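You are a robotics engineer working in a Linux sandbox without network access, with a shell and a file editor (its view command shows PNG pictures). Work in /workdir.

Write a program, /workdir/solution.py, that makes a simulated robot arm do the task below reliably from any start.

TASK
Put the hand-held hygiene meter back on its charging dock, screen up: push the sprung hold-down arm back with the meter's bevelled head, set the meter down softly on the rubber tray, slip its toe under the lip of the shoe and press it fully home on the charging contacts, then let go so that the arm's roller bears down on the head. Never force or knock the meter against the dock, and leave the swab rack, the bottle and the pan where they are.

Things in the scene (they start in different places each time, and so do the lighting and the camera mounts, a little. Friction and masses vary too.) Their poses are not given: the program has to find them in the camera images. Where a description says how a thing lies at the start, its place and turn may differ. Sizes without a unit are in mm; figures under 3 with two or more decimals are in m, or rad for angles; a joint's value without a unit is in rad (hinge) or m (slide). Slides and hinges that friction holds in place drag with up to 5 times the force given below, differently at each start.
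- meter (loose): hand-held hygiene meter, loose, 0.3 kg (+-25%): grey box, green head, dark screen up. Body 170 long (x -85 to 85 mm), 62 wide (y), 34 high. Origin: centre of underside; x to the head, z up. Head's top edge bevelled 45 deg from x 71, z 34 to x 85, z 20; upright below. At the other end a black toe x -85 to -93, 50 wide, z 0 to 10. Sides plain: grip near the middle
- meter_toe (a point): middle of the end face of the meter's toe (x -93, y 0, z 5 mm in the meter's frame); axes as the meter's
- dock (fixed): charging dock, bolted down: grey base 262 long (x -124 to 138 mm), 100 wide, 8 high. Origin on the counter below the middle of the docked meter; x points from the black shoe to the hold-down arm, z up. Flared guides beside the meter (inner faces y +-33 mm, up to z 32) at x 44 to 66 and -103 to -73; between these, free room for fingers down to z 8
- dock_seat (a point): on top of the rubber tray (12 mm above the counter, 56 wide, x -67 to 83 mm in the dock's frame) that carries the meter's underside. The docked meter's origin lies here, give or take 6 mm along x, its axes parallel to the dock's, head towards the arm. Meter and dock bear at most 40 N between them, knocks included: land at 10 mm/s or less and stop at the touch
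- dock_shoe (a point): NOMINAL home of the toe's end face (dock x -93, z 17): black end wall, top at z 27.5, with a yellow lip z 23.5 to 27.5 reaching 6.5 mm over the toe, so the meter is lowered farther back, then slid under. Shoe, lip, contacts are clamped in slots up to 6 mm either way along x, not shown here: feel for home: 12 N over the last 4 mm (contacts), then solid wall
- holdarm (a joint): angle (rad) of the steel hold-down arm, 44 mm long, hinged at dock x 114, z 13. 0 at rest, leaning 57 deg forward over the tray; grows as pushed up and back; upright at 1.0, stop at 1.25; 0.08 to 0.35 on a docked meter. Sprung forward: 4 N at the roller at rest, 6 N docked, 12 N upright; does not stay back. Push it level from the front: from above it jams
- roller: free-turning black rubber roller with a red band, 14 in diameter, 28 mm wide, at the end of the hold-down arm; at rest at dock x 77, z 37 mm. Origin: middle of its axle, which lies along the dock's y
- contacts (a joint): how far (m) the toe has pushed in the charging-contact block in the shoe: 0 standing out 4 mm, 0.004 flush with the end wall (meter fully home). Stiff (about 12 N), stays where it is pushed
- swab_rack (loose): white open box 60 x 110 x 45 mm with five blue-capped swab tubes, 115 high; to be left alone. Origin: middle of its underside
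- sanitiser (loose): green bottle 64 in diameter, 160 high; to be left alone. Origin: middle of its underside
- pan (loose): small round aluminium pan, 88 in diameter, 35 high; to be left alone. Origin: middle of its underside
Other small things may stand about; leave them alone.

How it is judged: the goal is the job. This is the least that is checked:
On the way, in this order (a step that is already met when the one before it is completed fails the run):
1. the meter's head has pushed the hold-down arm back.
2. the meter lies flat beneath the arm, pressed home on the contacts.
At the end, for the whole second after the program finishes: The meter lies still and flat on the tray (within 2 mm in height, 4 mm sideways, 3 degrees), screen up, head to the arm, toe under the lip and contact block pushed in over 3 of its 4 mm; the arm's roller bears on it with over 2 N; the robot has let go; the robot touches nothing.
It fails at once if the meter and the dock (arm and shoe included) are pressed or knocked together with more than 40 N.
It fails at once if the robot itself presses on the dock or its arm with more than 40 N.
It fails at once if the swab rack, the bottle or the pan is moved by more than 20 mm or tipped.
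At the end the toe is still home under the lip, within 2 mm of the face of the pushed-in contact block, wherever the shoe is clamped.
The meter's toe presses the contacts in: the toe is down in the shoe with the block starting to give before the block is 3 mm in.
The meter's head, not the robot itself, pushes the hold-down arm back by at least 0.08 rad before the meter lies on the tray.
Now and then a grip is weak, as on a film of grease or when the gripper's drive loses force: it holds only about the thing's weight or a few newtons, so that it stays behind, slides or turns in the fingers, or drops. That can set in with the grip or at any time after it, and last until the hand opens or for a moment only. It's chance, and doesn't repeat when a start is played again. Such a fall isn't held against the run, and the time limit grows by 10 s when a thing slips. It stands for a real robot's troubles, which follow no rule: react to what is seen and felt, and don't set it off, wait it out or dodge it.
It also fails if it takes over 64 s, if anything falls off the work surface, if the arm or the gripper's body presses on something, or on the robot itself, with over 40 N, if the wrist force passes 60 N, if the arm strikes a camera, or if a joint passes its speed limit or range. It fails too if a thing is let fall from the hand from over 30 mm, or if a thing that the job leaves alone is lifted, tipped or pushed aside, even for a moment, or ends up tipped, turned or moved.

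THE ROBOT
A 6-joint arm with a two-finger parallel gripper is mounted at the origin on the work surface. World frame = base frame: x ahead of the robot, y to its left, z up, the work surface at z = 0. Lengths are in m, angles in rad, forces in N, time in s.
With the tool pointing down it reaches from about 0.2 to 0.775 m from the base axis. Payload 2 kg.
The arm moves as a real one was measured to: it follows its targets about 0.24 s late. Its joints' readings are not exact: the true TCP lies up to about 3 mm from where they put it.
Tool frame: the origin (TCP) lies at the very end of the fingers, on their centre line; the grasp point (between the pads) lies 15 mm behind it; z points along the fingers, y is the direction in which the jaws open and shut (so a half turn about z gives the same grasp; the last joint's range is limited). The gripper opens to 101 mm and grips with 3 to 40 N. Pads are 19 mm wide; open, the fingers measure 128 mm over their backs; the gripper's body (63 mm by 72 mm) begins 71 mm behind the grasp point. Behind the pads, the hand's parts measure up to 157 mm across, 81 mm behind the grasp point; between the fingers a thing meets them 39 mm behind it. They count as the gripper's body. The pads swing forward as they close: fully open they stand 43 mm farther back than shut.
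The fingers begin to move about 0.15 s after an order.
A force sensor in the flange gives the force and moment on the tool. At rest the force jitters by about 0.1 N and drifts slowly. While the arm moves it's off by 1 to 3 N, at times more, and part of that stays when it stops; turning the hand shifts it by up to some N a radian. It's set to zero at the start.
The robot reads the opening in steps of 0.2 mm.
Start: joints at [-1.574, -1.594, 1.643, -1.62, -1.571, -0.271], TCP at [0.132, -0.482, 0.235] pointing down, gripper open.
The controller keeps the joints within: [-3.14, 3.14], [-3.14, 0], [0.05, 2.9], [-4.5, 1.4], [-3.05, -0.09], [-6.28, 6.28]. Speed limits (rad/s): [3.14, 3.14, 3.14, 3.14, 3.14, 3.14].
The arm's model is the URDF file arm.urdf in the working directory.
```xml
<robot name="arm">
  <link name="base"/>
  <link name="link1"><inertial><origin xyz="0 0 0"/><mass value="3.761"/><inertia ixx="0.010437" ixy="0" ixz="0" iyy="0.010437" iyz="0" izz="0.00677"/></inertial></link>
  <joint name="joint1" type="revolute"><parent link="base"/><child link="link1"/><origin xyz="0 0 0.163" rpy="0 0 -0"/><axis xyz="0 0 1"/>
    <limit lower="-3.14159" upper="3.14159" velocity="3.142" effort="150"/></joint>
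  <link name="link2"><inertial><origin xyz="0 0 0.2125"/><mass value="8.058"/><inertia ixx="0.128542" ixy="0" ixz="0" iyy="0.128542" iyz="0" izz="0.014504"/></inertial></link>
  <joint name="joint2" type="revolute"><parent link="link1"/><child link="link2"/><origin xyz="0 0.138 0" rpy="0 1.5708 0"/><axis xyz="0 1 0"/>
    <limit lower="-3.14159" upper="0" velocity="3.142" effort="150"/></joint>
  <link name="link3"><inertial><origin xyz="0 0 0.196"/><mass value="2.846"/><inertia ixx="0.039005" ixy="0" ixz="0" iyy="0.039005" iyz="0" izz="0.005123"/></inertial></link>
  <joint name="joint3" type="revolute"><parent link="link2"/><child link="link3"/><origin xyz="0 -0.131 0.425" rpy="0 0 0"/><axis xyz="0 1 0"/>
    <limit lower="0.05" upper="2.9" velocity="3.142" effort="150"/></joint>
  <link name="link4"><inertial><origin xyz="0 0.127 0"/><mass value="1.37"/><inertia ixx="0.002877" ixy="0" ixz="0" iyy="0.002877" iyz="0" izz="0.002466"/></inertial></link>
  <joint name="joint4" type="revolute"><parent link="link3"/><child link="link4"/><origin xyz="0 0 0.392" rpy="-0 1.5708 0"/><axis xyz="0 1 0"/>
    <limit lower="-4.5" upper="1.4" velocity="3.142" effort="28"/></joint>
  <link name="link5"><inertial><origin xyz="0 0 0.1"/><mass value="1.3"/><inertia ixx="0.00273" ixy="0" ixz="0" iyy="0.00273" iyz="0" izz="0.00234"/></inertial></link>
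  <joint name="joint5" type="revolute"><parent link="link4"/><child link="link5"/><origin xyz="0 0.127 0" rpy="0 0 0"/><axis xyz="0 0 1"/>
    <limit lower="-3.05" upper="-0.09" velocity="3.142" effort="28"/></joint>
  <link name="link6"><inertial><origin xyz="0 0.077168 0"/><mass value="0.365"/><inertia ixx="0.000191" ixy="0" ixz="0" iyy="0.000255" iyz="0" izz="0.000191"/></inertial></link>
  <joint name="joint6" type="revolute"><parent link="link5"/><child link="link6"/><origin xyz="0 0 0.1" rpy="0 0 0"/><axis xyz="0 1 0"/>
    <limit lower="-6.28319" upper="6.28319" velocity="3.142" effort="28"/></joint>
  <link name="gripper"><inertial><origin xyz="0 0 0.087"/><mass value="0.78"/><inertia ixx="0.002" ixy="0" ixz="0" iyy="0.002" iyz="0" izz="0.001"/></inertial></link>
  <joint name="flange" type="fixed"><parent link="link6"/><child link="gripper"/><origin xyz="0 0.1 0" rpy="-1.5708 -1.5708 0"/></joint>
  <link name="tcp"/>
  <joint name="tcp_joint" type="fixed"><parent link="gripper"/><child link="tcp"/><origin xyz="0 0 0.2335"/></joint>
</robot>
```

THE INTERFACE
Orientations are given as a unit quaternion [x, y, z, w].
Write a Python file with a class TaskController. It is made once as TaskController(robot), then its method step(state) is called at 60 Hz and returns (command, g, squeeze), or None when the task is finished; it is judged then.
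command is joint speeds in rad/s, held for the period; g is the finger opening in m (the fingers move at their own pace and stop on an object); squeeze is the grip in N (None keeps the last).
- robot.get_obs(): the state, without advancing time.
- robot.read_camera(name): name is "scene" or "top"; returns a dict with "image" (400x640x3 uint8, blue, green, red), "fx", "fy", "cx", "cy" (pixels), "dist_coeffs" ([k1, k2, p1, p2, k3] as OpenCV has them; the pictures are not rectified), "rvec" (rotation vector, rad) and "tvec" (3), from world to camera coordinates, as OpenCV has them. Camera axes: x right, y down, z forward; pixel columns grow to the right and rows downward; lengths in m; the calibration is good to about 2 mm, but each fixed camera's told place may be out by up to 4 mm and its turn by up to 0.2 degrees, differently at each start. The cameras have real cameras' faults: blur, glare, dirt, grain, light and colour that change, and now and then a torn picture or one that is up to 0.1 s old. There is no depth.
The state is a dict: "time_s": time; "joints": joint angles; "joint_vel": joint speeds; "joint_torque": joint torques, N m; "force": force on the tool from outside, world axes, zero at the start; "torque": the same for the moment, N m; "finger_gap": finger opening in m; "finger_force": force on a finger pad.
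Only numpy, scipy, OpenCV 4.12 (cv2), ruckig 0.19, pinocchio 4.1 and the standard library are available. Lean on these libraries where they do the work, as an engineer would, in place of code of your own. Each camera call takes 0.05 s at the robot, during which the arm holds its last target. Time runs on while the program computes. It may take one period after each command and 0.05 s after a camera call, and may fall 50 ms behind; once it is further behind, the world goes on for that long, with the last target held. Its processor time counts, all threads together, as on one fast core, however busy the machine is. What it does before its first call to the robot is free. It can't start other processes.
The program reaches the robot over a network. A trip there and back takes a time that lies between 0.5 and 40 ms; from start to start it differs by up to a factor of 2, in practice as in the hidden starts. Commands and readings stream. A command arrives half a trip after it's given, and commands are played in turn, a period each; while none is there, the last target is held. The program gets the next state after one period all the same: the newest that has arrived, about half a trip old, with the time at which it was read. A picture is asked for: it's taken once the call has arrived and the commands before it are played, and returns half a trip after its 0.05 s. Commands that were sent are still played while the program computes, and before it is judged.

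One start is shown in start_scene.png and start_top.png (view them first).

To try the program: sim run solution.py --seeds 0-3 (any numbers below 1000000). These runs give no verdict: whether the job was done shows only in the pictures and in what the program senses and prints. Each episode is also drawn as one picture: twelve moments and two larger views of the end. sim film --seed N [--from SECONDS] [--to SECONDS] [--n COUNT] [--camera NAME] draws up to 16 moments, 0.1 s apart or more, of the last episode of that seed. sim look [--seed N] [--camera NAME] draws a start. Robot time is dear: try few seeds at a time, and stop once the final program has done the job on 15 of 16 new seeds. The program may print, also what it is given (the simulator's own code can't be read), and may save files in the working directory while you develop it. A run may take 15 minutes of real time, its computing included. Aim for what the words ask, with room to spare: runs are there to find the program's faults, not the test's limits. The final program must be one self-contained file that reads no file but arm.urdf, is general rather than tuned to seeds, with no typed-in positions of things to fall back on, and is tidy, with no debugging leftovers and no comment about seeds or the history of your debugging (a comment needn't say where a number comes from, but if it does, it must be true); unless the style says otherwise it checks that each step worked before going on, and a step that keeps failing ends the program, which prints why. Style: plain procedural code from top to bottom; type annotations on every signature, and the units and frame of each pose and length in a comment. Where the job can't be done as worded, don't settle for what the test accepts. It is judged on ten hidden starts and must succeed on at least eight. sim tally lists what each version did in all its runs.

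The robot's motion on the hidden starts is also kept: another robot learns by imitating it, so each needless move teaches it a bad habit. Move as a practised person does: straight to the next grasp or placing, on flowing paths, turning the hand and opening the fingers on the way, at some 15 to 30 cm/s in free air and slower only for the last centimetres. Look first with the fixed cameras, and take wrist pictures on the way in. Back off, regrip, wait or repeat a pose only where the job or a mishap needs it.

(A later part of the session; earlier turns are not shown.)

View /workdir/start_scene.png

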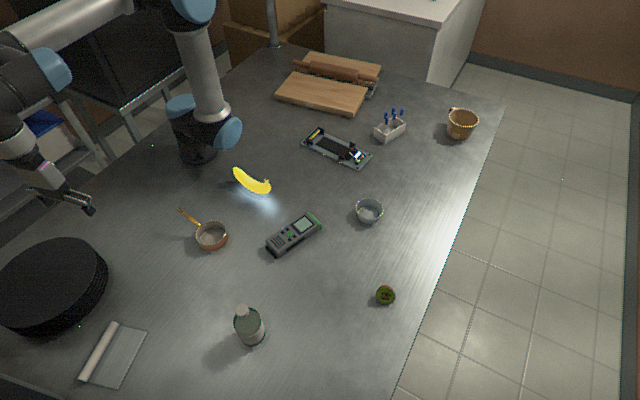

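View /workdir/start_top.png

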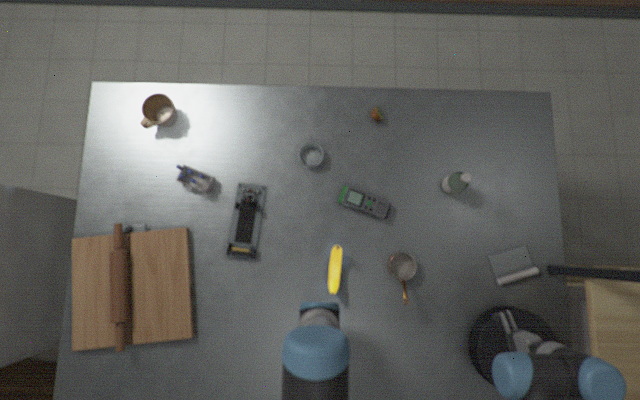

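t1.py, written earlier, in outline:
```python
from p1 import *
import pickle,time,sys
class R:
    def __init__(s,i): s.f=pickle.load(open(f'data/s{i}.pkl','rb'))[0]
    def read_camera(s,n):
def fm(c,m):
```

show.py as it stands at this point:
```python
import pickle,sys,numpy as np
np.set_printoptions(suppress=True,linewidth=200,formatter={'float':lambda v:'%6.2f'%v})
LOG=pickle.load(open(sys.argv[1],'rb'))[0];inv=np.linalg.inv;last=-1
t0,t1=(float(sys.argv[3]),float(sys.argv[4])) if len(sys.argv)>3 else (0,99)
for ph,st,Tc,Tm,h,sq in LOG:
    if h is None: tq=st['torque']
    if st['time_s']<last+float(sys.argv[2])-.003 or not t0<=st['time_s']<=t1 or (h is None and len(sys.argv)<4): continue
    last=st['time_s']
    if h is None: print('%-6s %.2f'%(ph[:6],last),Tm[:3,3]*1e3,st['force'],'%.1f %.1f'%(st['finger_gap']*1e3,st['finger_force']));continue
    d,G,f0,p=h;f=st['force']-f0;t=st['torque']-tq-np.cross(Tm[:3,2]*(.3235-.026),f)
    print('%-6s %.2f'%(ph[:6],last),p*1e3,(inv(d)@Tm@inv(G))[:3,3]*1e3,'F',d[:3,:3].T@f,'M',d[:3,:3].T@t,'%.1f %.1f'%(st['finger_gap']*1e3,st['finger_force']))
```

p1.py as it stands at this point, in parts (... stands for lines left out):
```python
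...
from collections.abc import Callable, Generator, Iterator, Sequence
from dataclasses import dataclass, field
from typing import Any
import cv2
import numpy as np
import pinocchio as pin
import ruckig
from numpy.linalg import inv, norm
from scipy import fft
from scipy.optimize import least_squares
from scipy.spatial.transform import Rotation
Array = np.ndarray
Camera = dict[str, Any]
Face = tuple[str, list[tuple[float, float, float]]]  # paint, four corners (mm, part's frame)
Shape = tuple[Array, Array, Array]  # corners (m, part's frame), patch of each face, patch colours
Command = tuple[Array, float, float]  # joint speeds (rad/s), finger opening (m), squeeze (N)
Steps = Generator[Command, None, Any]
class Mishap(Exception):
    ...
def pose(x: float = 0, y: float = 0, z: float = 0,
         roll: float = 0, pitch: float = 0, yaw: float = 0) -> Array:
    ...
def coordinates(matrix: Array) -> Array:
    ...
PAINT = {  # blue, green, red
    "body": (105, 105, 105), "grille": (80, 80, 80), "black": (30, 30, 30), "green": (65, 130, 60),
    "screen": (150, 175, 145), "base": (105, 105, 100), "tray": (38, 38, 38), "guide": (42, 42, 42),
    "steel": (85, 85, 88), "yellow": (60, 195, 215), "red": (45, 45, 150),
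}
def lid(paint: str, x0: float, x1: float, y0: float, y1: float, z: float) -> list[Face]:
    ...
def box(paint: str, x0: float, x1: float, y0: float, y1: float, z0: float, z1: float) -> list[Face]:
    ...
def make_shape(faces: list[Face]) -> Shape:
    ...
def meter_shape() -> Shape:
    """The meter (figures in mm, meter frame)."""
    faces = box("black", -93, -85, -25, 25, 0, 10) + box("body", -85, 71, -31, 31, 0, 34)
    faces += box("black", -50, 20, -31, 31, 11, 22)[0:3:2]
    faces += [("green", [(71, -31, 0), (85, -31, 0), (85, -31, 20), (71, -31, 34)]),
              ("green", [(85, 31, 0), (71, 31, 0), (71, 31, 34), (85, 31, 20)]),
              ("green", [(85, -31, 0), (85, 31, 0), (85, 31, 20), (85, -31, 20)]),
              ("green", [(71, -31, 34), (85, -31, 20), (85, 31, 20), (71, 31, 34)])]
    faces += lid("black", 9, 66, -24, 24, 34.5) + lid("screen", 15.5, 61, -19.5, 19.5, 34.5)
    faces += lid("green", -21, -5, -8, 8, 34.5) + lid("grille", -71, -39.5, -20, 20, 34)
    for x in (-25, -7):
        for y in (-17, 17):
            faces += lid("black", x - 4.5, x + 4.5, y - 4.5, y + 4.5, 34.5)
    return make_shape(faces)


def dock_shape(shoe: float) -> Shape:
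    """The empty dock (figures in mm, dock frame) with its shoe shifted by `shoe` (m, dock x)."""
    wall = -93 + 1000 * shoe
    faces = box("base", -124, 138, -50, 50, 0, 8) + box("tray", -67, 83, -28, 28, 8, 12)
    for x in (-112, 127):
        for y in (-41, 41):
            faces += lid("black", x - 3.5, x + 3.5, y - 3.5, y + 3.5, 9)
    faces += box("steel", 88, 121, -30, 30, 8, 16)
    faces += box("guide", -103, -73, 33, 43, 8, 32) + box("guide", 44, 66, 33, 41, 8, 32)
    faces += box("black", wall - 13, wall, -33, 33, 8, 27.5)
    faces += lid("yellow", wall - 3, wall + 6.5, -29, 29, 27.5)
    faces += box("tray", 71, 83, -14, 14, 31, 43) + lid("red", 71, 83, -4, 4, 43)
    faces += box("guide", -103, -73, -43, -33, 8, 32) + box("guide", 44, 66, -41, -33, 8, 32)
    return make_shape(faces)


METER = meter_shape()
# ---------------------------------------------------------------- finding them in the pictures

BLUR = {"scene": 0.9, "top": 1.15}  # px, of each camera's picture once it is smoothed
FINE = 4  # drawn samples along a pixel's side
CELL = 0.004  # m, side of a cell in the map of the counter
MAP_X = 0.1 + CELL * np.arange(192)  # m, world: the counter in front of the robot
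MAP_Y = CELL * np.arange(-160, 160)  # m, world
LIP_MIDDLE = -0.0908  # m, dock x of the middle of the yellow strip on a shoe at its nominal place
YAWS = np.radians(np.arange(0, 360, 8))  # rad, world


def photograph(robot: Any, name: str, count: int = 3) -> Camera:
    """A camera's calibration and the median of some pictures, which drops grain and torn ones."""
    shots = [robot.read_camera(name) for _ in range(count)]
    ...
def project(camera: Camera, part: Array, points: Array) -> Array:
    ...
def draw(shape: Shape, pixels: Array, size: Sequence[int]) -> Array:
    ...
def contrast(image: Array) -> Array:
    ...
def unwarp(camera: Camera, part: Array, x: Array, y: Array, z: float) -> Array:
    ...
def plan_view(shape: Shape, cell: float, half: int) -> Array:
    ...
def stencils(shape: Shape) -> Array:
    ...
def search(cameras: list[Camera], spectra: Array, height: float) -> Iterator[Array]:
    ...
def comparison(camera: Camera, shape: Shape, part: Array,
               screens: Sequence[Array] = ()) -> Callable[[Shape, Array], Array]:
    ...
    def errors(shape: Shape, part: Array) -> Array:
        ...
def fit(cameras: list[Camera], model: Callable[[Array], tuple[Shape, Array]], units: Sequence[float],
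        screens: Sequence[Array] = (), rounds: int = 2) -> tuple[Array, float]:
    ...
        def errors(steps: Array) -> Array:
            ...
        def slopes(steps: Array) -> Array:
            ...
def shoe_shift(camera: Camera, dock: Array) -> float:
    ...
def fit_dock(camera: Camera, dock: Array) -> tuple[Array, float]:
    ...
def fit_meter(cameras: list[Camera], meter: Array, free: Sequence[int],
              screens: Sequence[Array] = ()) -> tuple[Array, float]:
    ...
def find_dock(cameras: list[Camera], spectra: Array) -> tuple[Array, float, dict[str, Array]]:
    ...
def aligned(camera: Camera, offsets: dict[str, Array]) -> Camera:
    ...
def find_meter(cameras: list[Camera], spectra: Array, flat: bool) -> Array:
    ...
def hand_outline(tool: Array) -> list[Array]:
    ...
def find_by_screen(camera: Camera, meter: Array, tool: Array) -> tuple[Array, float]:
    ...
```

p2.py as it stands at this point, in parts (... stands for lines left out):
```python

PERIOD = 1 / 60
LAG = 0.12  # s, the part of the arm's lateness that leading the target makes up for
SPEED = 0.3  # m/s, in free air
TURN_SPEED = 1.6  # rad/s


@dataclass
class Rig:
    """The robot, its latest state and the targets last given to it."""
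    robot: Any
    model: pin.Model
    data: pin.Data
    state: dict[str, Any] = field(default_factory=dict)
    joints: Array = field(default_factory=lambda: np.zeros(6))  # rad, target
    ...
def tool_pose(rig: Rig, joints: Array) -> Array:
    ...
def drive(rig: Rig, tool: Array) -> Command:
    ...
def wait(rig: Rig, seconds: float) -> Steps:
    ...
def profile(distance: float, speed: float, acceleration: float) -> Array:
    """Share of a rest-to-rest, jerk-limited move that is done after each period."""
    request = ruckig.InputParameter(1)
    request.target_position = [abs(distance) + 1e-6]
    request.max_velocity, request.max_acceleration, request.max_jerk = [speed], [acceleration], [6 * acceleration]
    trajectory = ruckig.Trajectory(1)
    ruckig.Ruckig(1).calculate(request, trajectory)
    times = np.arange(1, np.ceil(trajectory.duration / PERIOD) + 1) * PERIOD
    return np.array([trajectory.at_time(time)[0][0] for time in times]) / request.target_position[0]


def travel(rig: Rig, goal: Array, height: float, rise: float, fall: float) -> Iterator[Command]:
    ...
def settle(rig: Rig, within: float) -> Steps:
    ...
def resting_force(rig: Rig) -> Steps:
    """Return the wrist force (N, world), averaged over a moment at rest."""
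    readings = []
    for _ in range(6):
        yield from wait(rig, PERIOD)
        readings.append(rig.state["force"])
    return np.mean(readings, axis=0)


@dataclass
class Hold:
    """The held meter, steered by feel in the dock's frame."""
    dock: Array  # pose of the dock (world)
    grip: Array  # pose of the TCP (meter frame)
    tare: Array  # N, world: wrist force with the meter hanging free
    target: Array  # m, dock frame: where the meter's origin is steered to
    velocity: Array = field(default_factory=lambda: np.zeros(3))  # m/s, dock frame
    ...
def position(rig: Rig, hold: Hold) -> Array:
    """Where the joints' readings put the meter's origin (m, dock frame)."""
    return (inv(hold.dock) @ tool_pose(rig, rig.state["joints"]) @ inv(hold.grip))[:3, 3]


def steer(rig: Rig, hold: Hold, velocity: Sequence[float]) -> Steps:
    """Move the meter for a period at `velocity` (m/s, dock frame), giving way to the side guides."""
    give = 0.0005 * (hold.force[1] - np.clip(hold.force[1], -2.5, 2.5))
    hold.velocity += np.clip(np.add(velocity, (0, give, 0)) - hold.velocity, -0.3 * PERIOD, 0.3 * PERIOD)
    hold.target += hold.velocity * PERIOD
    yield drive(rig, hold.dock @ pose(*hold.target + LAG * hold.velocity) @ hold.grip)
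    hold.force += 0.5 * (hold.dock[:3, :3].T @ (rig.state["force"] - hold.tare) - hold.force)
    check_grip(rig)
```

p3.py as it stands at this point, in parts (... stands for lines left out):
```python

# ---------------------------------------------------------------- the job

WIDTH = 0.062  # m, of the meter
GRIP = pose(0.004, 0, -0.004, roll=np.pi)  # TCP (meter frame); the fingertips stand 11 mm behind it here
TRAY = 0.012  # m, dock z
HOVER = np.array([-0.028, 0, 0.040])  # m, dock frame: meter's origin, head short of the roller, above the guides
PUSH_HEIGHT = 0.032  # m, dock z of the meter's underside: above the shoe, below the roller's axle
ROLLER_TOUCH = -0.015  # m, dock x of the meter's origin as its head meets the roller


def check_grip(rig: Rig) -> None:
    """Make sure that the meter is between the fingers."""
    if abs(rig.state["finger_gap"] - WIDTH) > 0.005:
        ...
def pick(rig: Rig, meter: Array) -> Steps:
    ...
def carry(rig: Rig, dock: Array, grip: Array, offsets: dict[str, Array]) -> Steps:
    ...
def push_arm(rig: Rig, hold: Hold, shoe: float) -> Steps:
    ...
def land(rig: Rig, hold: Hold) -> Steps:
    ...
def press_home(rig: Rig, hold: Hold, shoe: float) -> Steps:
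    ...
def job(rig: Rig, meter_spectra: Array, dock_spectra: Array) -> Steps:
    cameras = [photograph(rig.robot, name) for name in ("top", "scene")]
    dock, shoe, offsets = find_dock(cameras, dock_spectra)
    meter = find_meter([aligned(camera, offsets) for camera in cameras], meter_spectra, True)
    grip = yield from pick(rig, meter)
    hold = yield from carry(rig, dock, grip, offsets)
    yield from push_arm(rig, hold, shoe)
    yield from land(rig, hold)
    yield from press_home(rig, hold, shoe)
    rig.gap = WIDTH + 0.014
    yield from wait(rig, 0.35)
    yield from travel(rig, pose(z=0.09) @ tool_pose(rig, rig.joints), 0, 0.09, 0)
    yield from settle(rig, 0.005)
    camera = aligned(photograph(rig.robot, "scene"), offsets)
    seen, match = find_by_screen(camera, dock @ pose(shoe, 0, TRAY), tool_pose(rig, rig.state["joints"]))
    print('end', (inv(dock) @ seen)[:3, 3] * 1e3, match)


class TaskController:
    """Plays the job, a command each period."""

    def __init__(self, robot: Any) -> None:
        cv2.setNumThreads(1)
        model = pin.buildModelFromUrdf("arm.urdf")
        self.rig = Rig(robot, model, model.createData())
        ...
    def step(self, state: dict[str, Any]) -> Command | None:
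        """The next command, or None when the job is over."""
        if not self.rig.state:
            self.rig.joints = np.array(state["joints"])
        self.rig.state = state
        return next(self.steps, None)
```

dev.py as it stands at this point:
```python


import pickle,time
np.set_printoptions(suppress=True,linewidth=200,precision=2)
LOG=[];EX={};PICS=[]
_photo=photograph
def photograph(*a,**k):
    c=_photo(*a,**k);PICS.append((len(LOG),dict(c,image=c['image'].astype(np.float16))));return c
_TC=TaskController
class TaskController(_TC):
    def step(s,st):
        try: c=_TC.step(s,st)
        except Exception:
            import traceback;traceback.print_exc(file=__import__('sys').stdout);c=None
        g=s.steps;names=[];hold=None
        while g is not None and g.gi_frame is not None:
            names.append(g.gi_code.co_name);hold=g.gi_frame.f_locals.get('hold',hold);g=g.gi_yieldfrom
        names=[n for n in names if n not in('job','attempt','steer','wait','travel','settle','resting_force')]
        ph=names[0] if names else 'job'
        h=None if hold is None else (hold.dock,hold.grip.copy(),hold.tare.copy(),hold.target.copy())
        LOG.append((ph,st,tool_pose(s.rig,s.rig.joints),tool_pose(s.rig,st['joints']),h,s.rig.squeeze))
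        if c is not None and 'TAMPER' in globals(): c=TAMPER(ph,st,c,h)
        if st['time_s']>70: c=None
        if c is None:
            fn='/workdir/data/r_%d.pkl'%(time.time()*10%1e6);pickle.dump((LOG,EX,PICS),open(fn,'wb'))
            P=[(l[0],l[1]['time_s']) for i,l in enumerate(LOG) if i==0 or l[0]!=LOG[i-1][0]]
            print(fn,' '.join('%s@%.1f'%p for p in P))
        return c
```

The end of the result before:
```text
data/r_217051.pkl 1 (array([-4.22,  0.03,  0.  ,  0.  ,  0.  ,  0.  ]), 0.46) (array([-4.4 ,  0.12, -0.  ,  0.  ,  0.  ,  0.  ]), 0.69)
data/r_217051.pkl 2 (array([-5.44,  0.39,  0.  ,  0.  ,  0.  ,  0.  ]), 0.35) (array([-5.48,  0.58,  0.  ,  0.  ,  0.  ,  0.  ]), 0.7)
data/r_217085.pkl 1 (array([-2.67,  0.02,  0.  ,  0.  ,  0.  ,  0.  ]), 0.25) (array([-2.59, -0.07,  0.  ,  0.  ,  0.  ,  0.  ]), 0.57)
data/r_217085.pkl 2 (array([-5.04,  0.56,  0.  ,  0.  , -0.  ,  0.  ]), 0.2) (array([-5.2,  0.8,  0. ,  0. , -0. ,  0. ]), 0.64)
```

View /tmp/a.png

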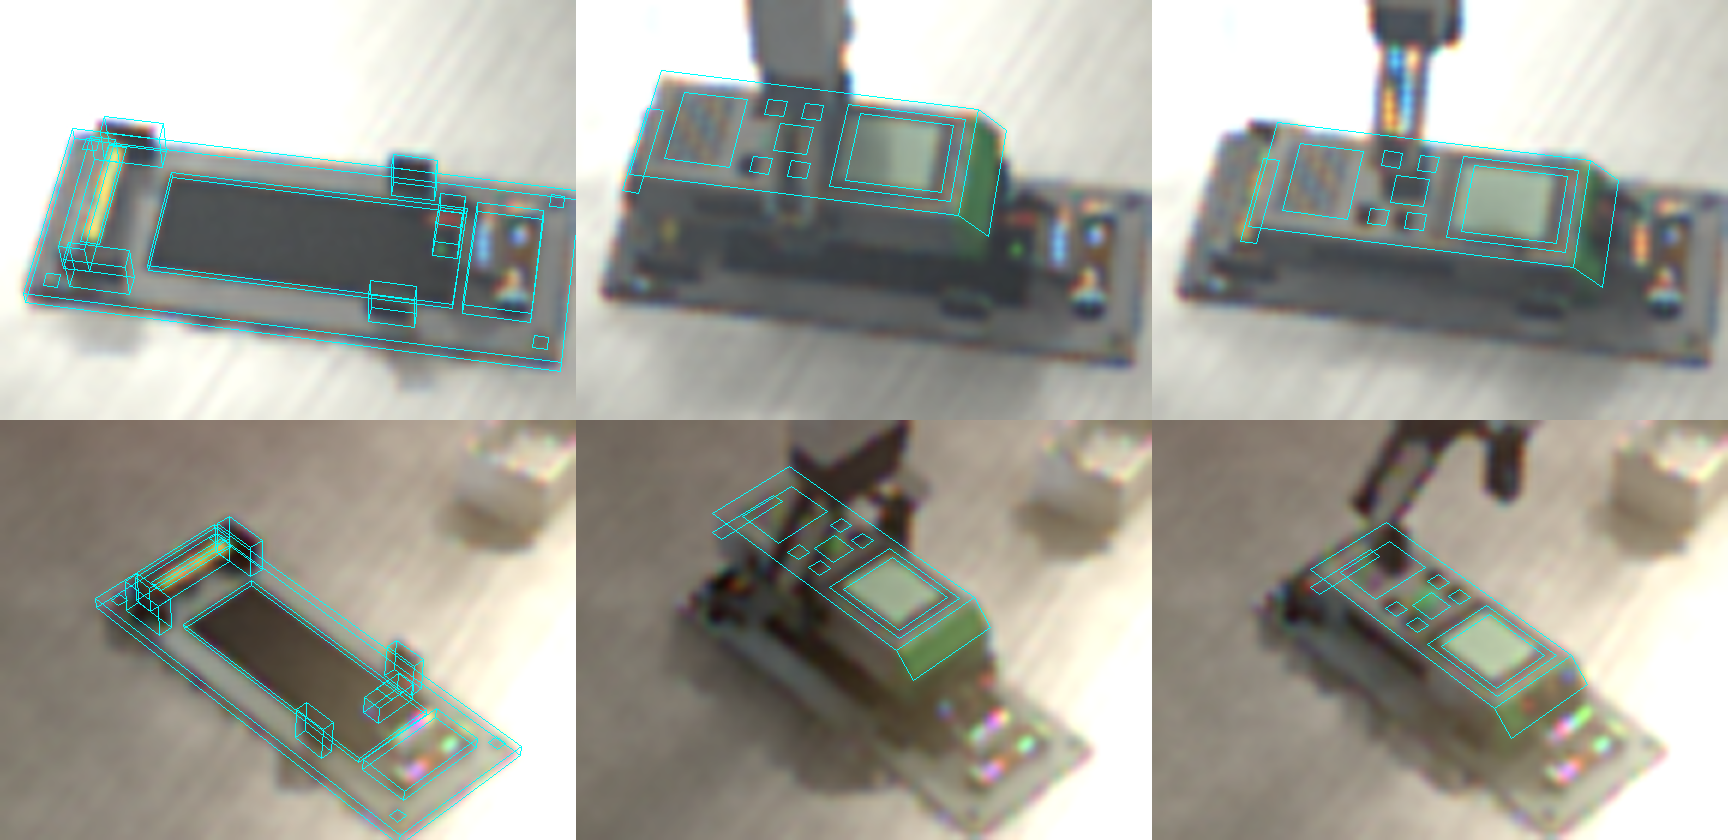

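```bash
cd /workdir; cat > t5.py <<'E'
import pickle,sys
from p1 import *
SD=stencils(dock_shape(0));rows=[]
for fn in sys.argv[1:]:
    LOG,EX,PICS=pickle.load(open(fn,'rb'));P=[(i,dict(c,image=c['image'].astype(np.float32))) for i,c in PICS]
    dock,shoe,off=find_dock([P[0][1],P[1][1]],SD);print([(c['tvec'],c['rvec']) for _,c in P[1:]],shoe)
    row=[]
    for k,z in((1,.008),(3,.008),(1,.0275),(3,.046)):
        c=aligned(P[k][1],off);A=np.clip(unwarp(c,dock,np.arange(-140,150,1/3)/1e3,np.arange(-60,60,1/3)/1e3,z)*1.4,0,255).astype(np.uint8)
        for x in({.008:(-124,138),.0275:(-93+shoe*1e3,-86.5+shoe*1e3,44,66),.046:np.array([-85,15.5,61,71])+shoe*1e3-1}[z]): cv2.line(A,(int((x+140)*3),0),(int((x+140)*3),360),(0,0,255))
        row.append(A)
    rows.append(np.vstack(row))
cv2.imwrite('/tmp/a.png',np.hstack(rows))
E
python t5.py data/r_2170*
```

View /tmp/a.png

```text
[(array([-0.48455155, -0.15862788,  1.36306057]), array([ 2.35525203,  0.60879099, -0.22142423])), (array([-0.48455155, -0.15862788,  1.36306057]), array([ 2.35525203,  0.60879099, -0.22142423])), (array([-0.48455155, -0.15862788,  1.36306057]), array([ 2.35525203,  0.60879099, -0.22142423]))] -0.0024880334883474187
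[(array([-0.48285108, -0.18534454,  1.37636596]), array([ 2.39807882,  0.62172879, -0.24146602])), (array([-0.48285108, -0.18534454,  1.37636596]), array([ 2.39807882,  0.62172879, -0.24146602])), (array([-0.48285108, -0.18534454,  1.37636596]), array([ 2.39807882,  0.62172879, -0.24146602]))] 0.0007726445193873901
```

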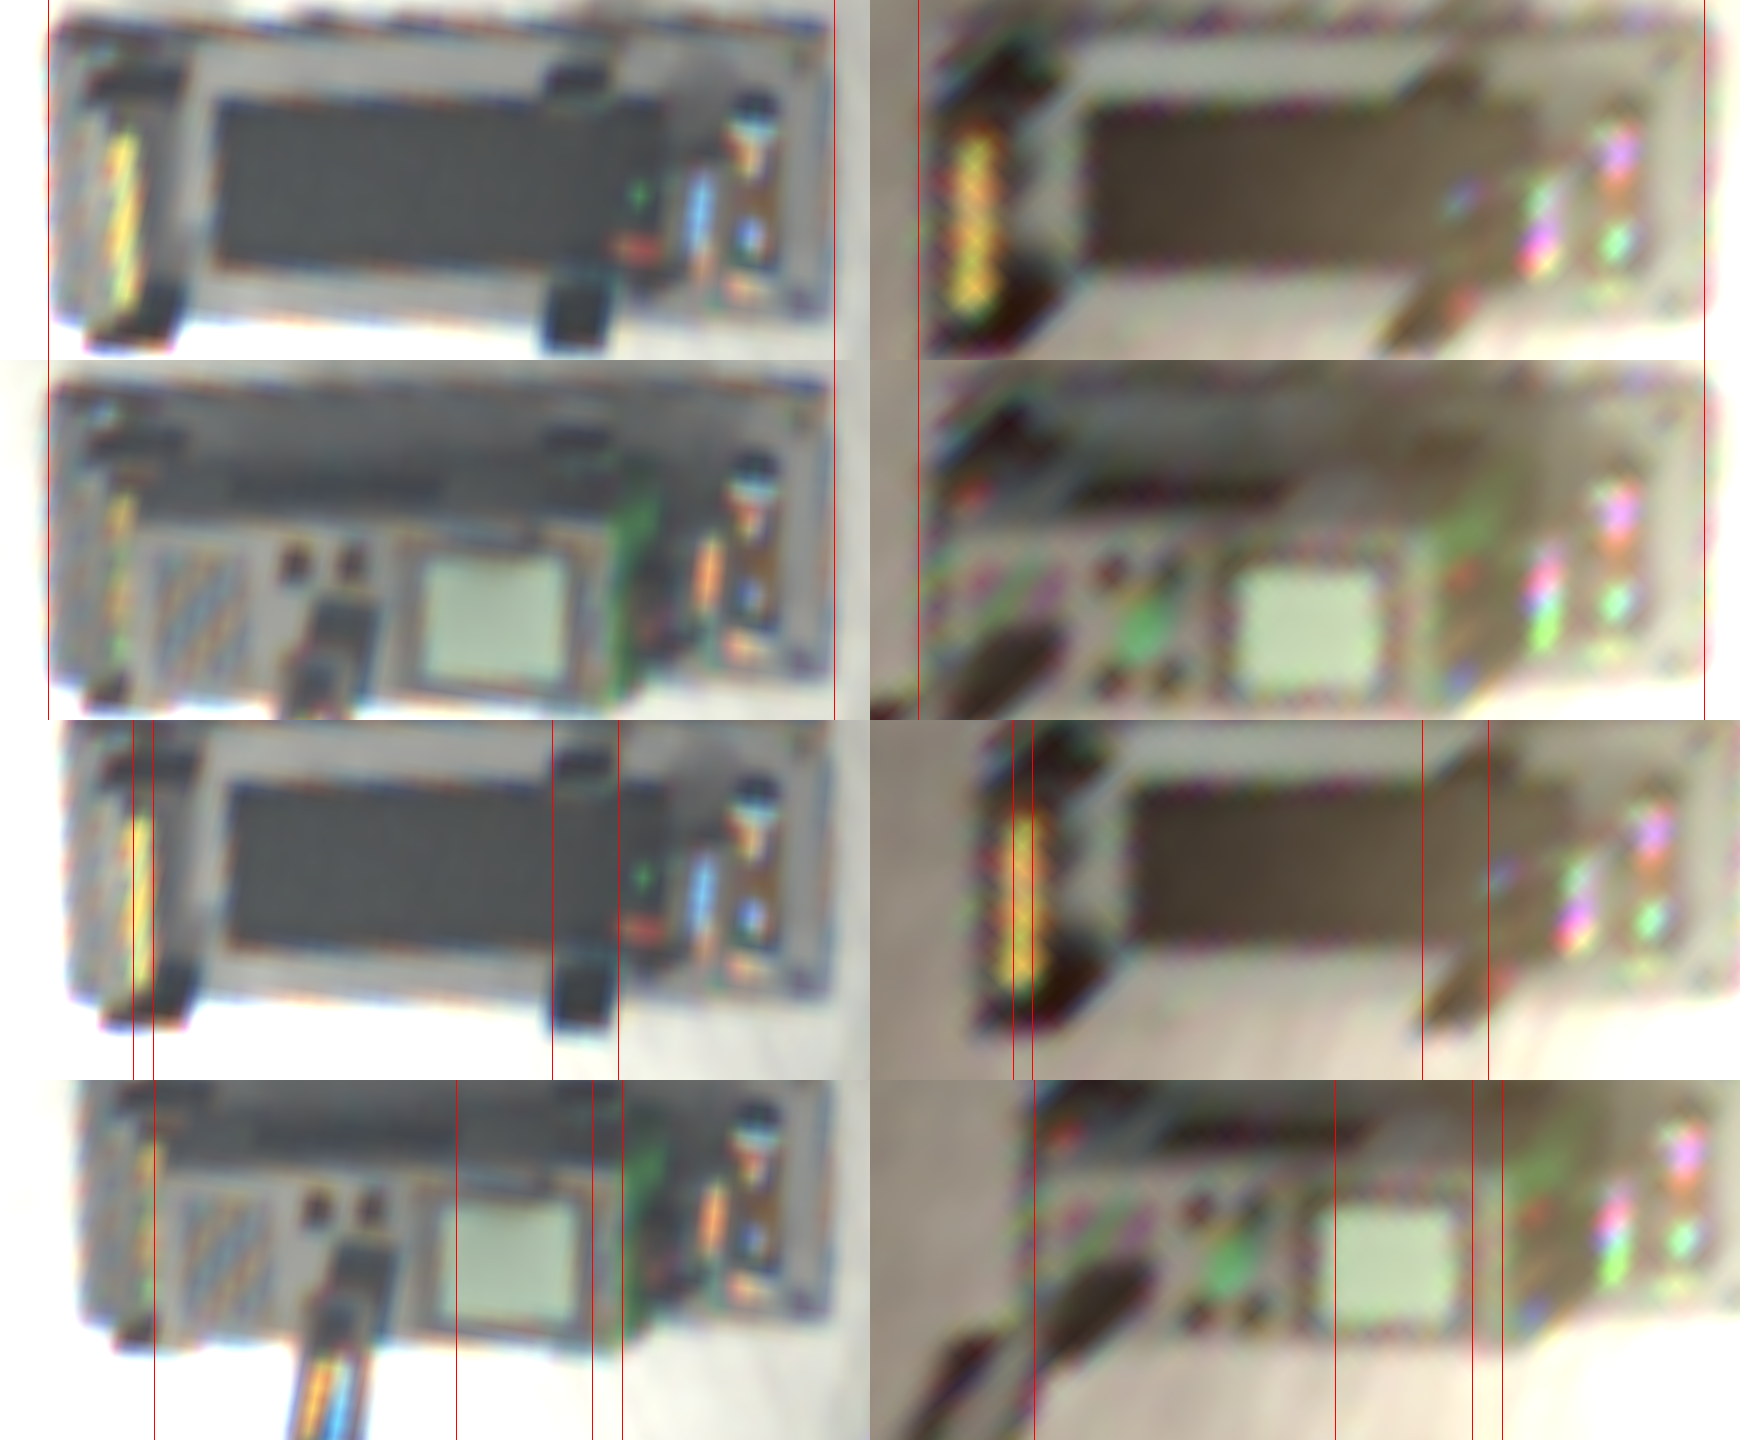

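```bash
cd /workdir; python - <<'E'
s=open('p1.py').read()
s=s.replace('box("black", -50, 20,','box("black", -54, 16,').replace('lid("black", 9, 66,','lid("black", 4.5, 61.5,').replace('"screen", 15.5, 61,','"screen", 11, 56.5,').replace('"green", -21, -5,','"green", -25.5, -9.5,').replace('-71, -39.5,','-75.5, -44,').replace('(-25, -7)','(-29.5, -11.5)')
s=s.replace('LIP_MIDDLE = -0.0908','LIP_MIDDLE = -0.08975').replace('wall - 3, wall + 6.5','wall - 1, wall + 7.5')
open('p1.py','w').write(s)
E
OMP_NUM_THREADS=1 python t1.py | cut -c1-130; cat > t6.py <<'E'
from t1 import *
ims=[]
for i in range(16):
    r=R(i);cams=[photograph(r,n) for n in('top','scene')];o=[]
    for z,k in((.11,0),(.10,1)):
        v=[]
        for c in cams:
            b,g,rd=cv2.split(np.log(unwarp(c,np.eye(4),MAP_X,MAP_Y,z)+20))
            t=b-(g+rd)/2 if k==0 else g-(b+rd)/2
            t=t-cv2.blur(t,(41,41))
            v.append(cv2.dilate(cv2.GaussianBlur(t,(0,0),1 if k==0 else 3),np.ones((3,3))))
        m=np.minimum(*v);o.append(m);_,mx,_,l=cv2.minMaxLoc(m[:,50:160].copy());print(i,k,'%.2f'%mx,round(MAP_X[l[0]+50],2),round(MAP_Y[l[1]],2),end='   ')
    print()
    im=unwarp(cams[0],np.eye(4),MAP_X,MAP_Y,.1)*.6;im[o[0]>.12]=(255,0,0);im[o[1]>.04]=(0,255,0);ims.append(im.transpose(1,0,2)[::-1,::-1])
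cv2.imwrite('/tmp/a.png',np.vstack([np.hstack(ims[k:k+4]) for k in range(0,16,4)]))
E
python t6.py
```

View /tmp/a.png

```text
0 0.21 0.97 [-7.2  1.1  0.5] [-10.2   4.   -1.8] s -5.6 -5.5 0.04 0.21 0.18 0.27 | 2nd 0.31 0.74 0.39 0.33 [0.3 0.4 0.8] [0.2 0.4 
1 0.26 1.04 [ 3.6 -7.3 -0.3] [ 6.1 -7.2  0.2] s -2.8 -4.3 0.05 0.14 0.06 0.21 | 2nd 0.19 0.49 0.63 0.46 [0.3 0.3 1.3] [0.1 0.3 0.1
2 0.26 0.86 [-6.3  2.4 -0.3] [-6.   2.1  0.6] s -0.5 -0.3 0.03 0.11 0.07 0.18 | 2nd 0.43 0.23 0.30 0.40 [0.  0.2 0.2] [0.1 0.  0.1
3 0.22 0.92 [-1.1  2.9 -0. ] [-2.6  4.8  0.7] s 5.2 4.1 0.04 0.05 0.09 0.20 | 2nd 0.41 0.34 0.26 0.34 [0.1 0.2 0.2] [0.  0.2 0.5] 
4 0.22 0.78 [-0.7  0.7  0.3] [0.9 1.9 0.8] s 5.5 4.6 0.07 0.11 0.08 0.25 | 2nd 0.10 0.29 0.52 0.55 [0.4 0.1 0.1] [0.2 0.3 0.2] [0.
5 0.22 0.80 [-1.8 -1.4 -0.6] [ 1.6 -2.8  0.1] s -2.5 -3.0 0.03 0.23 0.06 0.25 | 2nd 0.22 0.59 0.54 0.46 [0.  0.1 0. ] [0.2 0.2 0.3
6 0.24 0.69 [ 1.2  2.7 -0.5] [-0.   2.1  0.4] s -5.6 -3.7 0.07 0.12 0.12 0.23 | 2nd 0.51 0.50 0.44 0.45 [0.1 0.1 0.1] [0.1 0.3 0.1
7 0.24 1.04 [ 0.6  3.1 -0.8] [-0.9  1.5  0.3] s -4.9 -4.1 0.06 0.12 0.12 0.30 | 2nd 0.53 0.29 0.35 0.49 [0.2 0.4 0.6] [0.1 0.2 0.4
8 0.25 0.84 [ 4.7 -1.1 -0.4] [ 6.9 -4.8  0.8] s -4.4 -5.2 0.07 0.08 0.08 0.19 | 2nd 0.48 0.54 0.53 0.50 [0.2 0.1 0.4] [0.1 0.1 0.2
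9 0.25 0.96 [-8.6  3.5 -0.1] [-6.7  3.   0.3] s 2.3 2.0 0.09 0.20 0.06 0.31 | 2nd 0.47 0.25 0.51 0.39 [0.2 0.4 0.7] [0.5 0.4 0.3] 
10 0.24 1.10 [2.7 2.9 0.7] [1.8 3.6 0.5] s 3.4 3.4 0.03 0.28 0.12 0.27 | 2nd 0.31 0.48 0.44 0.17 [0.1 0.1 0.4] [0.1 0.1 0.1] [0.3 
11 0.23 0.90 [ 2.4 -6.6 -0.3] [ 4.3 -5.2  0. ] s 5.5 5.8 0.07 0.15 0.09 0.14 | 2nd 0.42 0.47 0.24 0.35 [0.  0.2 0.4] [0.3 0.4 0.2]
12 0.22 0.98 [ 0.5 -1.9  0.3] [-1.1 -4.1 -0.2] s -4.2 -2.9 0.08 0.13 0.07 0.18 | 2nd 0.41 0.45 0.26 0.33 [0.4 0.1 0.4] [0.2 0.3 0.
13 0.23 1.08 [-3.6 -1.5 -0.4] [-3.6 -1.3  0.2] s 2.5 3.2 0.12 0.16 0.07 0.18 | 2nd 0.67 0.51 0.30 0.38 [0.1 0.2 0.6] [0.3 0.1 0.6]
14 0.25 0.77 [-0.1  1.3 -0.9] [ 0.4 -0.5 -0.3] s 3.6 4.1 0.05 0.21 0.09 0.13 | 2nd 0.42 0.48 0.30 0.36 [0.2 0.4 0.4] [0.  0.3 0.3]
15 0.20 0.95 [ 2.5 -2.7 -0.6] [ 1.4 -1.9 -0.1] s 5.0 6.0 0.14 0.04 0.08 0.18 | 2nd 0.54 0.35 0.26 0.39 [0.3 0.2 0.2] [0.1 0.1 0.1]
16 0.24 0.94 [4.2 5.  0. ] [4.8 5.2 0.3] s -3.0 -2.3 0.04 0.13 0.07 0.18 | 2nd 0.35 0.33 0.28 0.46 [0.1 0.1 0.1] [0.3 0.1 0.3] [0.
0 0 0.29 0.61 0.46   0 1 0.10 0.3 -0.07   
1 0 0.32 0.48 0.41   1 1 0.06 0.61 -0.45   
2 0 0.19 0.58 0.43   2 1 0.12 0.3 -0.07   
3 0 0.29 0.58 0.5   3 1 0.11 0.35 -0.07   
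4 0 0.10 0.44 0.62   4 1 0.09 0.31 -0.08   
5 0 0.26 0.6 0.46   5 1 0.08 0.31 -0.07   
6 0 0.30 0.56 0.48   6 1 0.13 0.3 -0.07   
7 0 0.30 0.4 0.36   7 1 0.11 0.3 -0.07   
8 0 0.22 0.52 0.51   8 1 0.08 0.3 -0.07   
9 0 0.28 0.54 0.47   9 1 0.09 0.36 -0.07   
10 0 0.30 0.64 0.48   10 1 0.05 0.57 -0.4   
11 0 0.32 0.62 0.47   11 1 0.07 0.3 -0.07   
12 0 0.28 0.52 0.51   12 1 0.07 0.48 -0.44   
13 0 0.21 0.62 0.43   13 1 0.10 0.3 -0.07   
14 0 0.25 0.52 0.51   14 1 0.07 0.63 0.1   
15 0 0.31 0.6 0.52   15 1 0.09 0.3 -0.07   
[ WARN:0@5.693] global loadsave.cpp:1063 imwrite_ Unsupported depth image for selected encoder is fallbacked to CV_8U.
```

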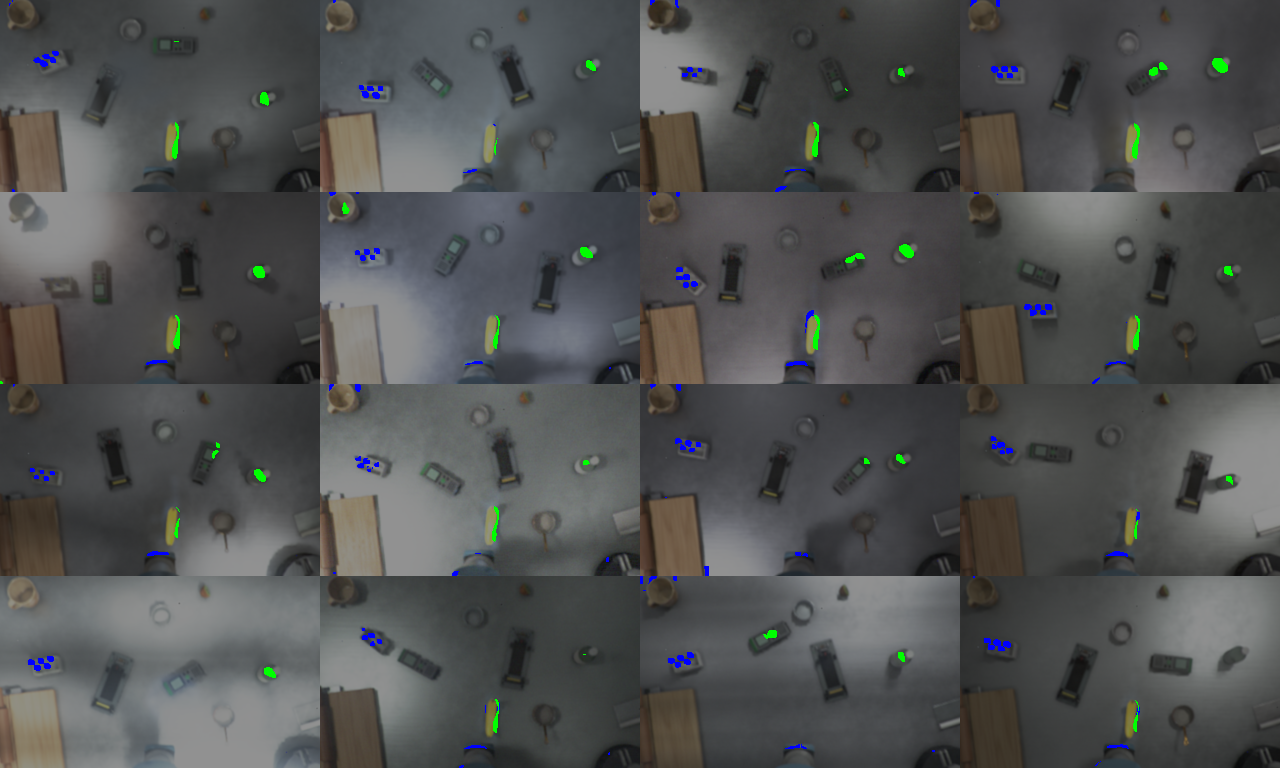

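```bash
cd /workdir; cat >> p1.py <<'E'


def find_swabs(cameras: list[Camera]) -> Array:
    """Places (m, world x and y) where both cameras see blue at the height of the swab tubes' caps."""
    blueness = []
    for camera in cameras:
        blue, green, red = cv2.split(np.log(unwarp(camera, np.eye(4), MAP_X, MAP_Y, 0.11) + 20))
        tint = blue - (green + red) / 2
        blueness.append(cv2.dilate(cv2.GaussianBlur(tint, (0, 0), 1) - cv2.blur(tint, (41, 41)), np.ones((3, 3))))
    rows, columns = np.nonzero(np.min(blueness, axis=0) > 0.12)
    return np.column_stack([MAP_X[columns], MAP_Y[rows]])
E
python - <<'E'
s=open('p2.py').read()
s=s.replace('''    """Share of a rest-to-rest, jerk-limited move that is done after each period."""''','''    """Share of a rest-to-rest, jerk-limited move to aim for in each period, leading by LAG."""''')
s=s.replace('''    return np.array([trajectory.at_time(time)[0][0] for time in times]) / request.target_position[0]
''','''    places, speeds, _ = np.array([trajectory.at_time(time) for time in times]).T[0]
    return np.minimum((places + LAG * speeds) / request.target_position[0], 1)
''')
s=s[:s.index('@dataclass\nclass Hold')].rstrip()+'\n'
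open('p2.py','w').write(s)
E
cat > p3.py <<'E'


# ---------------------------------------------------------------- the job

WIDTH = 0.062  # m, of the meter
GRIP = pose(0, 0, -0.004, roll=np.pi)  # TCP (meter frame); at this opening the fingertips are 11 mm behind it
FIRM, LIGHT = 40.0, 8.0  # N, squeeze for carrying and pushing, and for letting the meter settle flat
TRAY = 0.012  # m, dock z
HOVER = np.array([-0.028, 0, 0.048])  # m, dock frame: meter's origin, with the head short of the roller
PUSH_HEIGHT = 0.032  # m, dock z of the meter's underside: above the shoe, below the roller's axle
ROLLER_TOUCH = -0.015  # m, dock x of the meter's origin as its head meets the roller
ATTEMPTS = 4


@dataclass
class Scene:
    """What is known about the things on the counter."""
    dock: Array  # pose (world)
    shoe: float  # m, dock x: the shoe's shift, which is also where the meter's origin is at home
    offsets: dict[str, Array]  # m, world: from `dock` to where each camera sees it
    swabs: Array  # m, world x and y


@dataclass
class Hold:
    """The held meter, steered by feel in the dock's frame."""
    dock: Array  # pose of the dock (world)
    grip: Array  # pose of the TCP (meter frame)
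    tare: Array  # N, world: wrist force with the meter hanging free
    target: Array  # m, dock frame: where the meter's origin is steered to
    velocity: Array = field(default_factory=lambda: np.zeros(3))  # m/s, dock frame
    force: Array = field(default_factory=lambda: np.zeros(3))  # N, dock frame: of the dock on the meter


def holding(rig: Rig) -> bool:
    """Whether the meter is between the fingers."""
    return abs(rig.state["finger_gap"] - WIDTH) < 0.004


def slipping(rig: Rig) -> bool:
    """Whether the pads have lost much of the force ordered."""
    return rig.state["finger_force"] < 0.7 * rig.squeeze


def position(rig: Rig, hold: Hold) -> Array:
    """Where the joints' readings put the meter's origin (m, dock frame)."""
    return (inv(hold.dock) @ tool_pose(rig, rig.state["joints"]) @ inv(hold.grip))[:3, 3]


def steer(rig: Rig, hold: Hold, velocity: Sequence[float]) -> Steps:
    """Move the meter for a period at `velocity` (m/s, dock frame), giving way to the side guides."""
    give = 0.0005 * (hold.force[1] - np.clip(hold.force[1], -2.5, 2.5))
    hold.velocity += np.clip(np.add(velocity, (0, give, 0)) - hold.velocity, -0.3 * PERIOD, 0.3 * PERIOD)
    hold.target += hold.velocity * PERIOD
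    yield drive(rig, hold.dock @ pose(*hold.target + LAG * hold.velocity) @ hold.grip)
    hold.force += 0.5 * (hold.dock[:3, :3].T @ (rig.state["force"] - hold.tare) - hold.force)
    if not holding(rig):
        raise Mishap("the meter slid out of the fingers")


def pick(rig: Rig, meter: Array) -> Steps:
    """Go to the meter lying at `meter` (world) and grip it; return the TCP's pose in the meter's frame."""
    tool = tool_pose(rig, rig.joints)
    grip = max((GRIP, GRIP @ pose(yaw=np.pi)), key=lambda option: (meter @ option)[:3, 0] @ tool[:3, 0])
    rig.gap, rig.squeeze = WIDTH + 0.024, FIRM
    yield from travel(rig, meter @ grip, 0, 0, 0.06)
    yield from settle(rig, 0.004)
    return grip


def close(rig: Rig) -> Steps:
    """Close the fingers on the meter."""
    rig.gap = WIDTH - 0.012
    for _ in range(36):
        yield from wait(rig, PERIOD)
        if holding(rig) and not slipping(rig):
            return
    raise Mishap("the fingers got no firm grip on the meter")


def carry(rig: Rig, scene: Scene, grip: Array) -> Steps:
    """Carry the meter, with the TCP at `grip` (meter frame), to HOVER; return whether the grip stayed firm."""
    start, goal = tool_pose(rig, rig.joints), scene.dock @ pose(*HOVER) @ grip
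    path = np.linspace(start[:2, 3], goal[:2, 3], 30)
    if norm(path[-1] - path[0]) < 0.06:
        height, rise = 0, 0.02
    elif (norm(scene.swabs[:, None] - path, axis=-1) < 0.115).any():
        height, rise = 0.135, 0.12
    else:
        height, rise = 0.075, 0.05
    firm = True
    for command in travel(rig, goal, height, rise, 0.01):
        yield command
        firm = firm and not slipping(rig)
        if not holding(rig):
            raise Mishap("the meter slid out of the fingers")
    yield from settle(rig, 0.001)
    return firm


def line_up(rig: Rig, scene: Scene, hold: Hold) -> None:
    """Measure the hovering meter against the dock in one camera, whose own errors then cancel."""
    camera = aligned(photograph(rig.robot, "scene"), scene.offsets)
    tool = tool_pose(rig, rig.state["joints"])
    seen, match = find_by_screen(camera, tool @ inv(hold.grip), tool)
    along, across = (inv(tool @ inv(hold.grip)) @ seen)[:2, 3]
    print('hover %.1f %.1f match %.2f' % (along * 1e3, across * 1e3, match))  #DEV
    if match < 0.3:
        print("The held meter is hard to see; going by feel.")
        return
    if abs(along) > 0.011 or abs(across) > 0.012:
        raise Mishap("the meter has shifted in the fingers")
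    hold.dock = scene.dock = scene.dock @ pose(y=-across)
    scene.offsets = {name: offset + across * scene.dock[:3, 1] for name, offset in scene.offsets.items()}
    hold.grip = pose(x=-along) @ hold.grip
    hold.target += along, across, 0


def push_arm(rig: Rig, hold: Hold, shoe: float) -> Steps:
    """Push the arm back, level, until the toe is past the lip of the shoe, shifted by `shoe` (m, dock x)."""
    while hold.force[0] > -3.5:
        rest = np.array([0, PUSH_HEIGHT]) - hold.target[1:]
        room = ROLLER_TOUCH - 0.006 - hold.target[0]
        forward = 0.03 if norm(rest) < 0.0015 else np.clip(3 * room, 0, 0.03)
        yield from steer(rig, hold, (forward, *np.clip(8 * rest, -0.035, 0.035)))
        if hold.force[2] > 4 or hold.target[0] > ROLLER_TOUCH + 0.014 or slipping(rig):
            raise Mishap("the head did not meet the roller squarely")
    error = ROLLER_TOUCH - position(rig, hold)[0]
    print('roller %.1f' % (error * 1e3), hold.target * 1e3)  #DEV
    if error > 0.01:
        raise Mishap("the meter ran into something short of the roller")
    hold.grip = pose(x=-error) @ hold.grip
    hold.target[0] += error
    while (rest := shoe + 0.0125 - hold.target[0]) > 0.0005:
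        yield from steer(rig, hold, (min(0.03, 8 * rest), 0, 0))
        if norm(hold.force) > 24 or slipping(rig):
            raise Mishap("the arm did not give way")


def lower(rig: Rig, hold: Hold, near_tray: float) -> Steps:
    """Lower the meter until the dock bears it up: with `near_tray` (N) at the tray, with more above it."""
    for _ in range(round(7 / PERIOD)):
        height = hold.target[2] - TRAY
        if hold.force[2] > np.interp(height, (0.004, 0.006), (near_tray, 9)) or height < -0.004:
            return
        speed = np.interp(height, (0.003, 0.005), (0.004, 0.0095))
        resistance = max(hold.force[2] / 12, (abs(hold.force[1]) - 4) / 8)
        yield from steer(rig, hold, (0, 0, -speed * np.clip(1 - resistance, 0, 1)))


def set_down(rig: Rig, hold: Hold) -> Steps:
    """Lower the meter to the touch, then ease the grip so that it beds down on what is under it."""
    yield from lower(rig, hold, 0)
    print('touch', position(rig, hold) * 1e3)  #DEV
    rig.squeeze = LIGHT
    for _ in range(12):
        yield from steer(rig, hold, (0, 0, 0))
    yield from lower(rig, hold, 4)
    print('down', position(rig, hold) * 1e3)  #DEV
    rig.squeeze = FIRM


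def press_home(rig: Rig, hold: Hold, shoe: float) -> Steps:
    """Slide the toe under the lip and up to the end wall of the shoe, shifted by `shoe` (m, dock x)."""
    trail = []  # dock x (m) and pressing force (N) so far
    home = False
    while not home and hold.force[0] < 27 and hold.target[0] > shoe - 0.012:
        speed = np.interp(hold.force[0], (14, 20), (0.006, 0.003))
        yield from steer(rig, hold, (-speed, 0, 0.00015 * (hold.force[2] - 1)))
        x, force = position(rig, hold)[0], hold.force[0]
        trail.append((x, force))
        rise = force - min(earlier for place, earlier in trail if place < x + 0.0006)
        home = force > 17 and rise > 6 and x < shoe + 0.0028
    print('wall %.1f shoe %.1f' % (x * 1e3, shoe * 1e3), 'F by x', np.array([min(trail, key=lambda t: abs(t[0] - x - d / 1e3))[1] for d in (6, 5, 4, 3, 2, 1, 0)]))  #DEV
    for _ in range(15):
        yield from steer(rig, hold, (0.0008 * max(hold.force[0] - 4, 0), 0, 0.00015 * (hold.force[2] - 1)))
    if not home:
        raise Mishap("the toe did not reach the end wall")


def insert(rig: Rig, scene: Scene, grip: Array) -> Steps:
    """Take the gripped meter, with the TCP at `grip` (meter frame), onto the tray; return the Hold.

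    If that fails over the dock, the meter is set down there before the Mishap is passed on.
    """
    firm = yield from carry(rig, scene, grip)
    hold = Hold(scene.dock, grip, (yield from resting_force(rig)), HOVER.copy())
    try:
        if not firm:
            raise Mishap("the grip weakened on the way")
        line_up(rig, scene, hold)
        yield from push_arm(rig, hold, scene.shoe)
    except Mishap:
        if holding(rig):
            yield from set_down(rig, hold)
        raise
    yield from set_down(rig, hold)
    if abs(position(rig, hold)[2] - TRAY) > 0.0045 or hold.force[2] < 3:
        raise Mishap("the meter did not come to lie on the tray")
    return hold


def let_go(rig: Rig) -> Steps:
    """Open the fingers until they are clear of the meter."""
    rig.gap = WIDTH + 0.016
    for _ in range(60):
        yield from wait(rig, PERIOD)
        if rig.state["finger_gap"] > WIDTH + 0.008:
            return
    raise Mishap("the fingers do not open")


def confirm(rig: Rig, scene: Scene) -> Steps:
    """Lift the open hand away and see that the meter has stayed at home."""
    yield from travel(rig, pose(z=0.09) @ tool_pose(rig, rig.joints), 0, 0.09, 0)
    yield from settle(rig, 0.005)
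    camera = aligned(photograph(rig.robot, "scene"), scene.offsets)
    home = scene.dock @ pose(scene.shoe, 0, TRAY)
    seen, match = find_by_screen(camera, home, tool_pose(rig, rig.state["joints"]))
    print('end', (inv(home) @ seen)[:2, 3] * 1e3, 'match %.2f' % match)  #DEV
    if match < 0.3:
        print("The docked meter is hard to see; it was felt to be home.")
    elif norm((seen - home)[:3, 3]) > 0.006:
        raise Mishap("the meter did not stay at home")


def find_again(rig: Rig, scene: Scene, spectra: Array, last: Array) -> Steps:
    """Let go and return the meter's pose (world); `last` (world) is where it was gripped."""
    tool = tool_pose(rig, rig.state["joints"])
    shift = (tool - last)[:3, 3]  # m, world
    yield from let_go(rig)
    if abs(last[2, 3]) < 0.001 and norm(shift[:2]) < 0.004 and shift[2] < 0.045:
        camera = aligned(photograph(rig.robot, "scene"), scene.offsets)
        meter, misfit = fit_meter([camera], last, (0, 1, 5), hand_outline(tool_pose(rig, rig.state["joints"])))
        print('stayed', coordinates(inv(last) @ meter) * 1e3, misfit)  #DEV
        if misfit < 0.35 and norm((meter - last)[:3, 3]) < 0.008:
            return meter
    aside = tool_pose(rig, rig.joints)  # world: drawn back out of both cameras' view of the counter
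    aside[:3, 3] = 0.28, np.copysign(0.25, aside[1, 3]), 0.22
    yield from travel(rig, aside, 0, max(0.15 - tool[2, 3], 0), 0)
    yield from settle(rig, 0.01)
    return find_meter([aligned(photograph(rig.robot, name), scene.offsets) for name in CAMERAS], spectra, False)


def on_tray(scene: Scene, meter: Array) -> bool:
    """Whether the meter at `meter` (world) lies between the guides with its toe down beside the lip."""
    local = inv(scene.dock) @ meter
    toe = local @ (-0.093, 0, 0, 1)  # m, dock frame
    return abs(local[0, 3] - scene.shoe - 0.008) < 0.014 and abs(toe[1]) < 0.007 and local[0, 0] > 0.99 and toe[2] < 0.02


def job(rig: Rig, meter_spectra: Array, dock_spectra: Array) -> Steps:
    """Find the meter and the dock, then dock the meter, taking it up afresh after a mishap."""
    cameras = [photograph(rig.robot, name) for name in CAMERAS]
    scene = Scene(*find_dock(cameras, dock_spectra), find_swabs(cameras))
    meter = find_meter([aligned(camera, scene.offsets) for camera in cameras], meter_spectra, True)
    for attempt in range(ATTEMPTS):
        if attempt:
            meter = yield from find_again(rig, scene, meter_spectra, meter)
            print('found', coordinates(inv(scene.dock) @ meter) * [1e3, 1e3, 1e3, 57.3, 57.3, 57.3], on_tray(scene, meter))  #DEV
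        try:
            if on_tray(scene, meter):
                place = np.array([(inv(scene.dock) @ meter)[0, 3], 0, TRAY])  # m, dock frame
                grip = yield from pick(rig, scene.dock @ pose(*place))
                hold = Hold(scene.dock, grip, (yield from resting_force(rig)), place)
                yield from close(rig)
            else:
                grip = yield from pick(rig, meter)
                yield from close(rig)
                hold = yield from insert(rig, scene, grip)
            yield from press_home(rig, hold, scene.shoe)
            yield from let_go(rig)
            yield from confirm(rig, scene)
            print("The meter is docked.")
            return
        except Mishap as mishap:
            print(f"Attempt {attempt + 1} failed at {rig.state['time_s']:.1f} s: {mishap}.")
    yield from let_go(rig)
    raise Mishap(f"{ATTEMPTS} attempts failed")


class TaskController:
    """Plays the job, a command each period."""

    def __init__(self, robot: Any) -> None:
        cv2.setNumThreads(1)
        model = pin.buildModelFromUrdf("arm.urdf")
        self.rig = Rig(robot, model, model.createData())
        self.steps = job(self.rig, stencils(METER), stencils(dock_shape(0)))

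    def step(self, state: dict[str, Any]) -> Command | None:
        """The next command, or None when the job is over."""
        if not self.rig.state:
            self.rig.joints = np.array(state["joints"])
        self.rig.state = state
        try:
            return next(self.steps, None)
        except Mishap as mishap:
            print(f"Giving up: {mishap}.")
            return None
E
sed -i 's/^BLUR = /CAMERAS = ("top", "scene")\nBLUR = /' p1.py
sed -i "s/('job','attempt',/('job','insert','lower',/" dev.py
cat > mk.sh <<'E'
cat p1.py p2.py p3.py > full.py; grep -v '#DEV' full.py > solution.py; cat full.py dev.py $1 > probe.py
E
sh mk.sh; sim run probe.py --seeds 3-6;  python show.py $(ls -t data/r_*|head -1) .1
```

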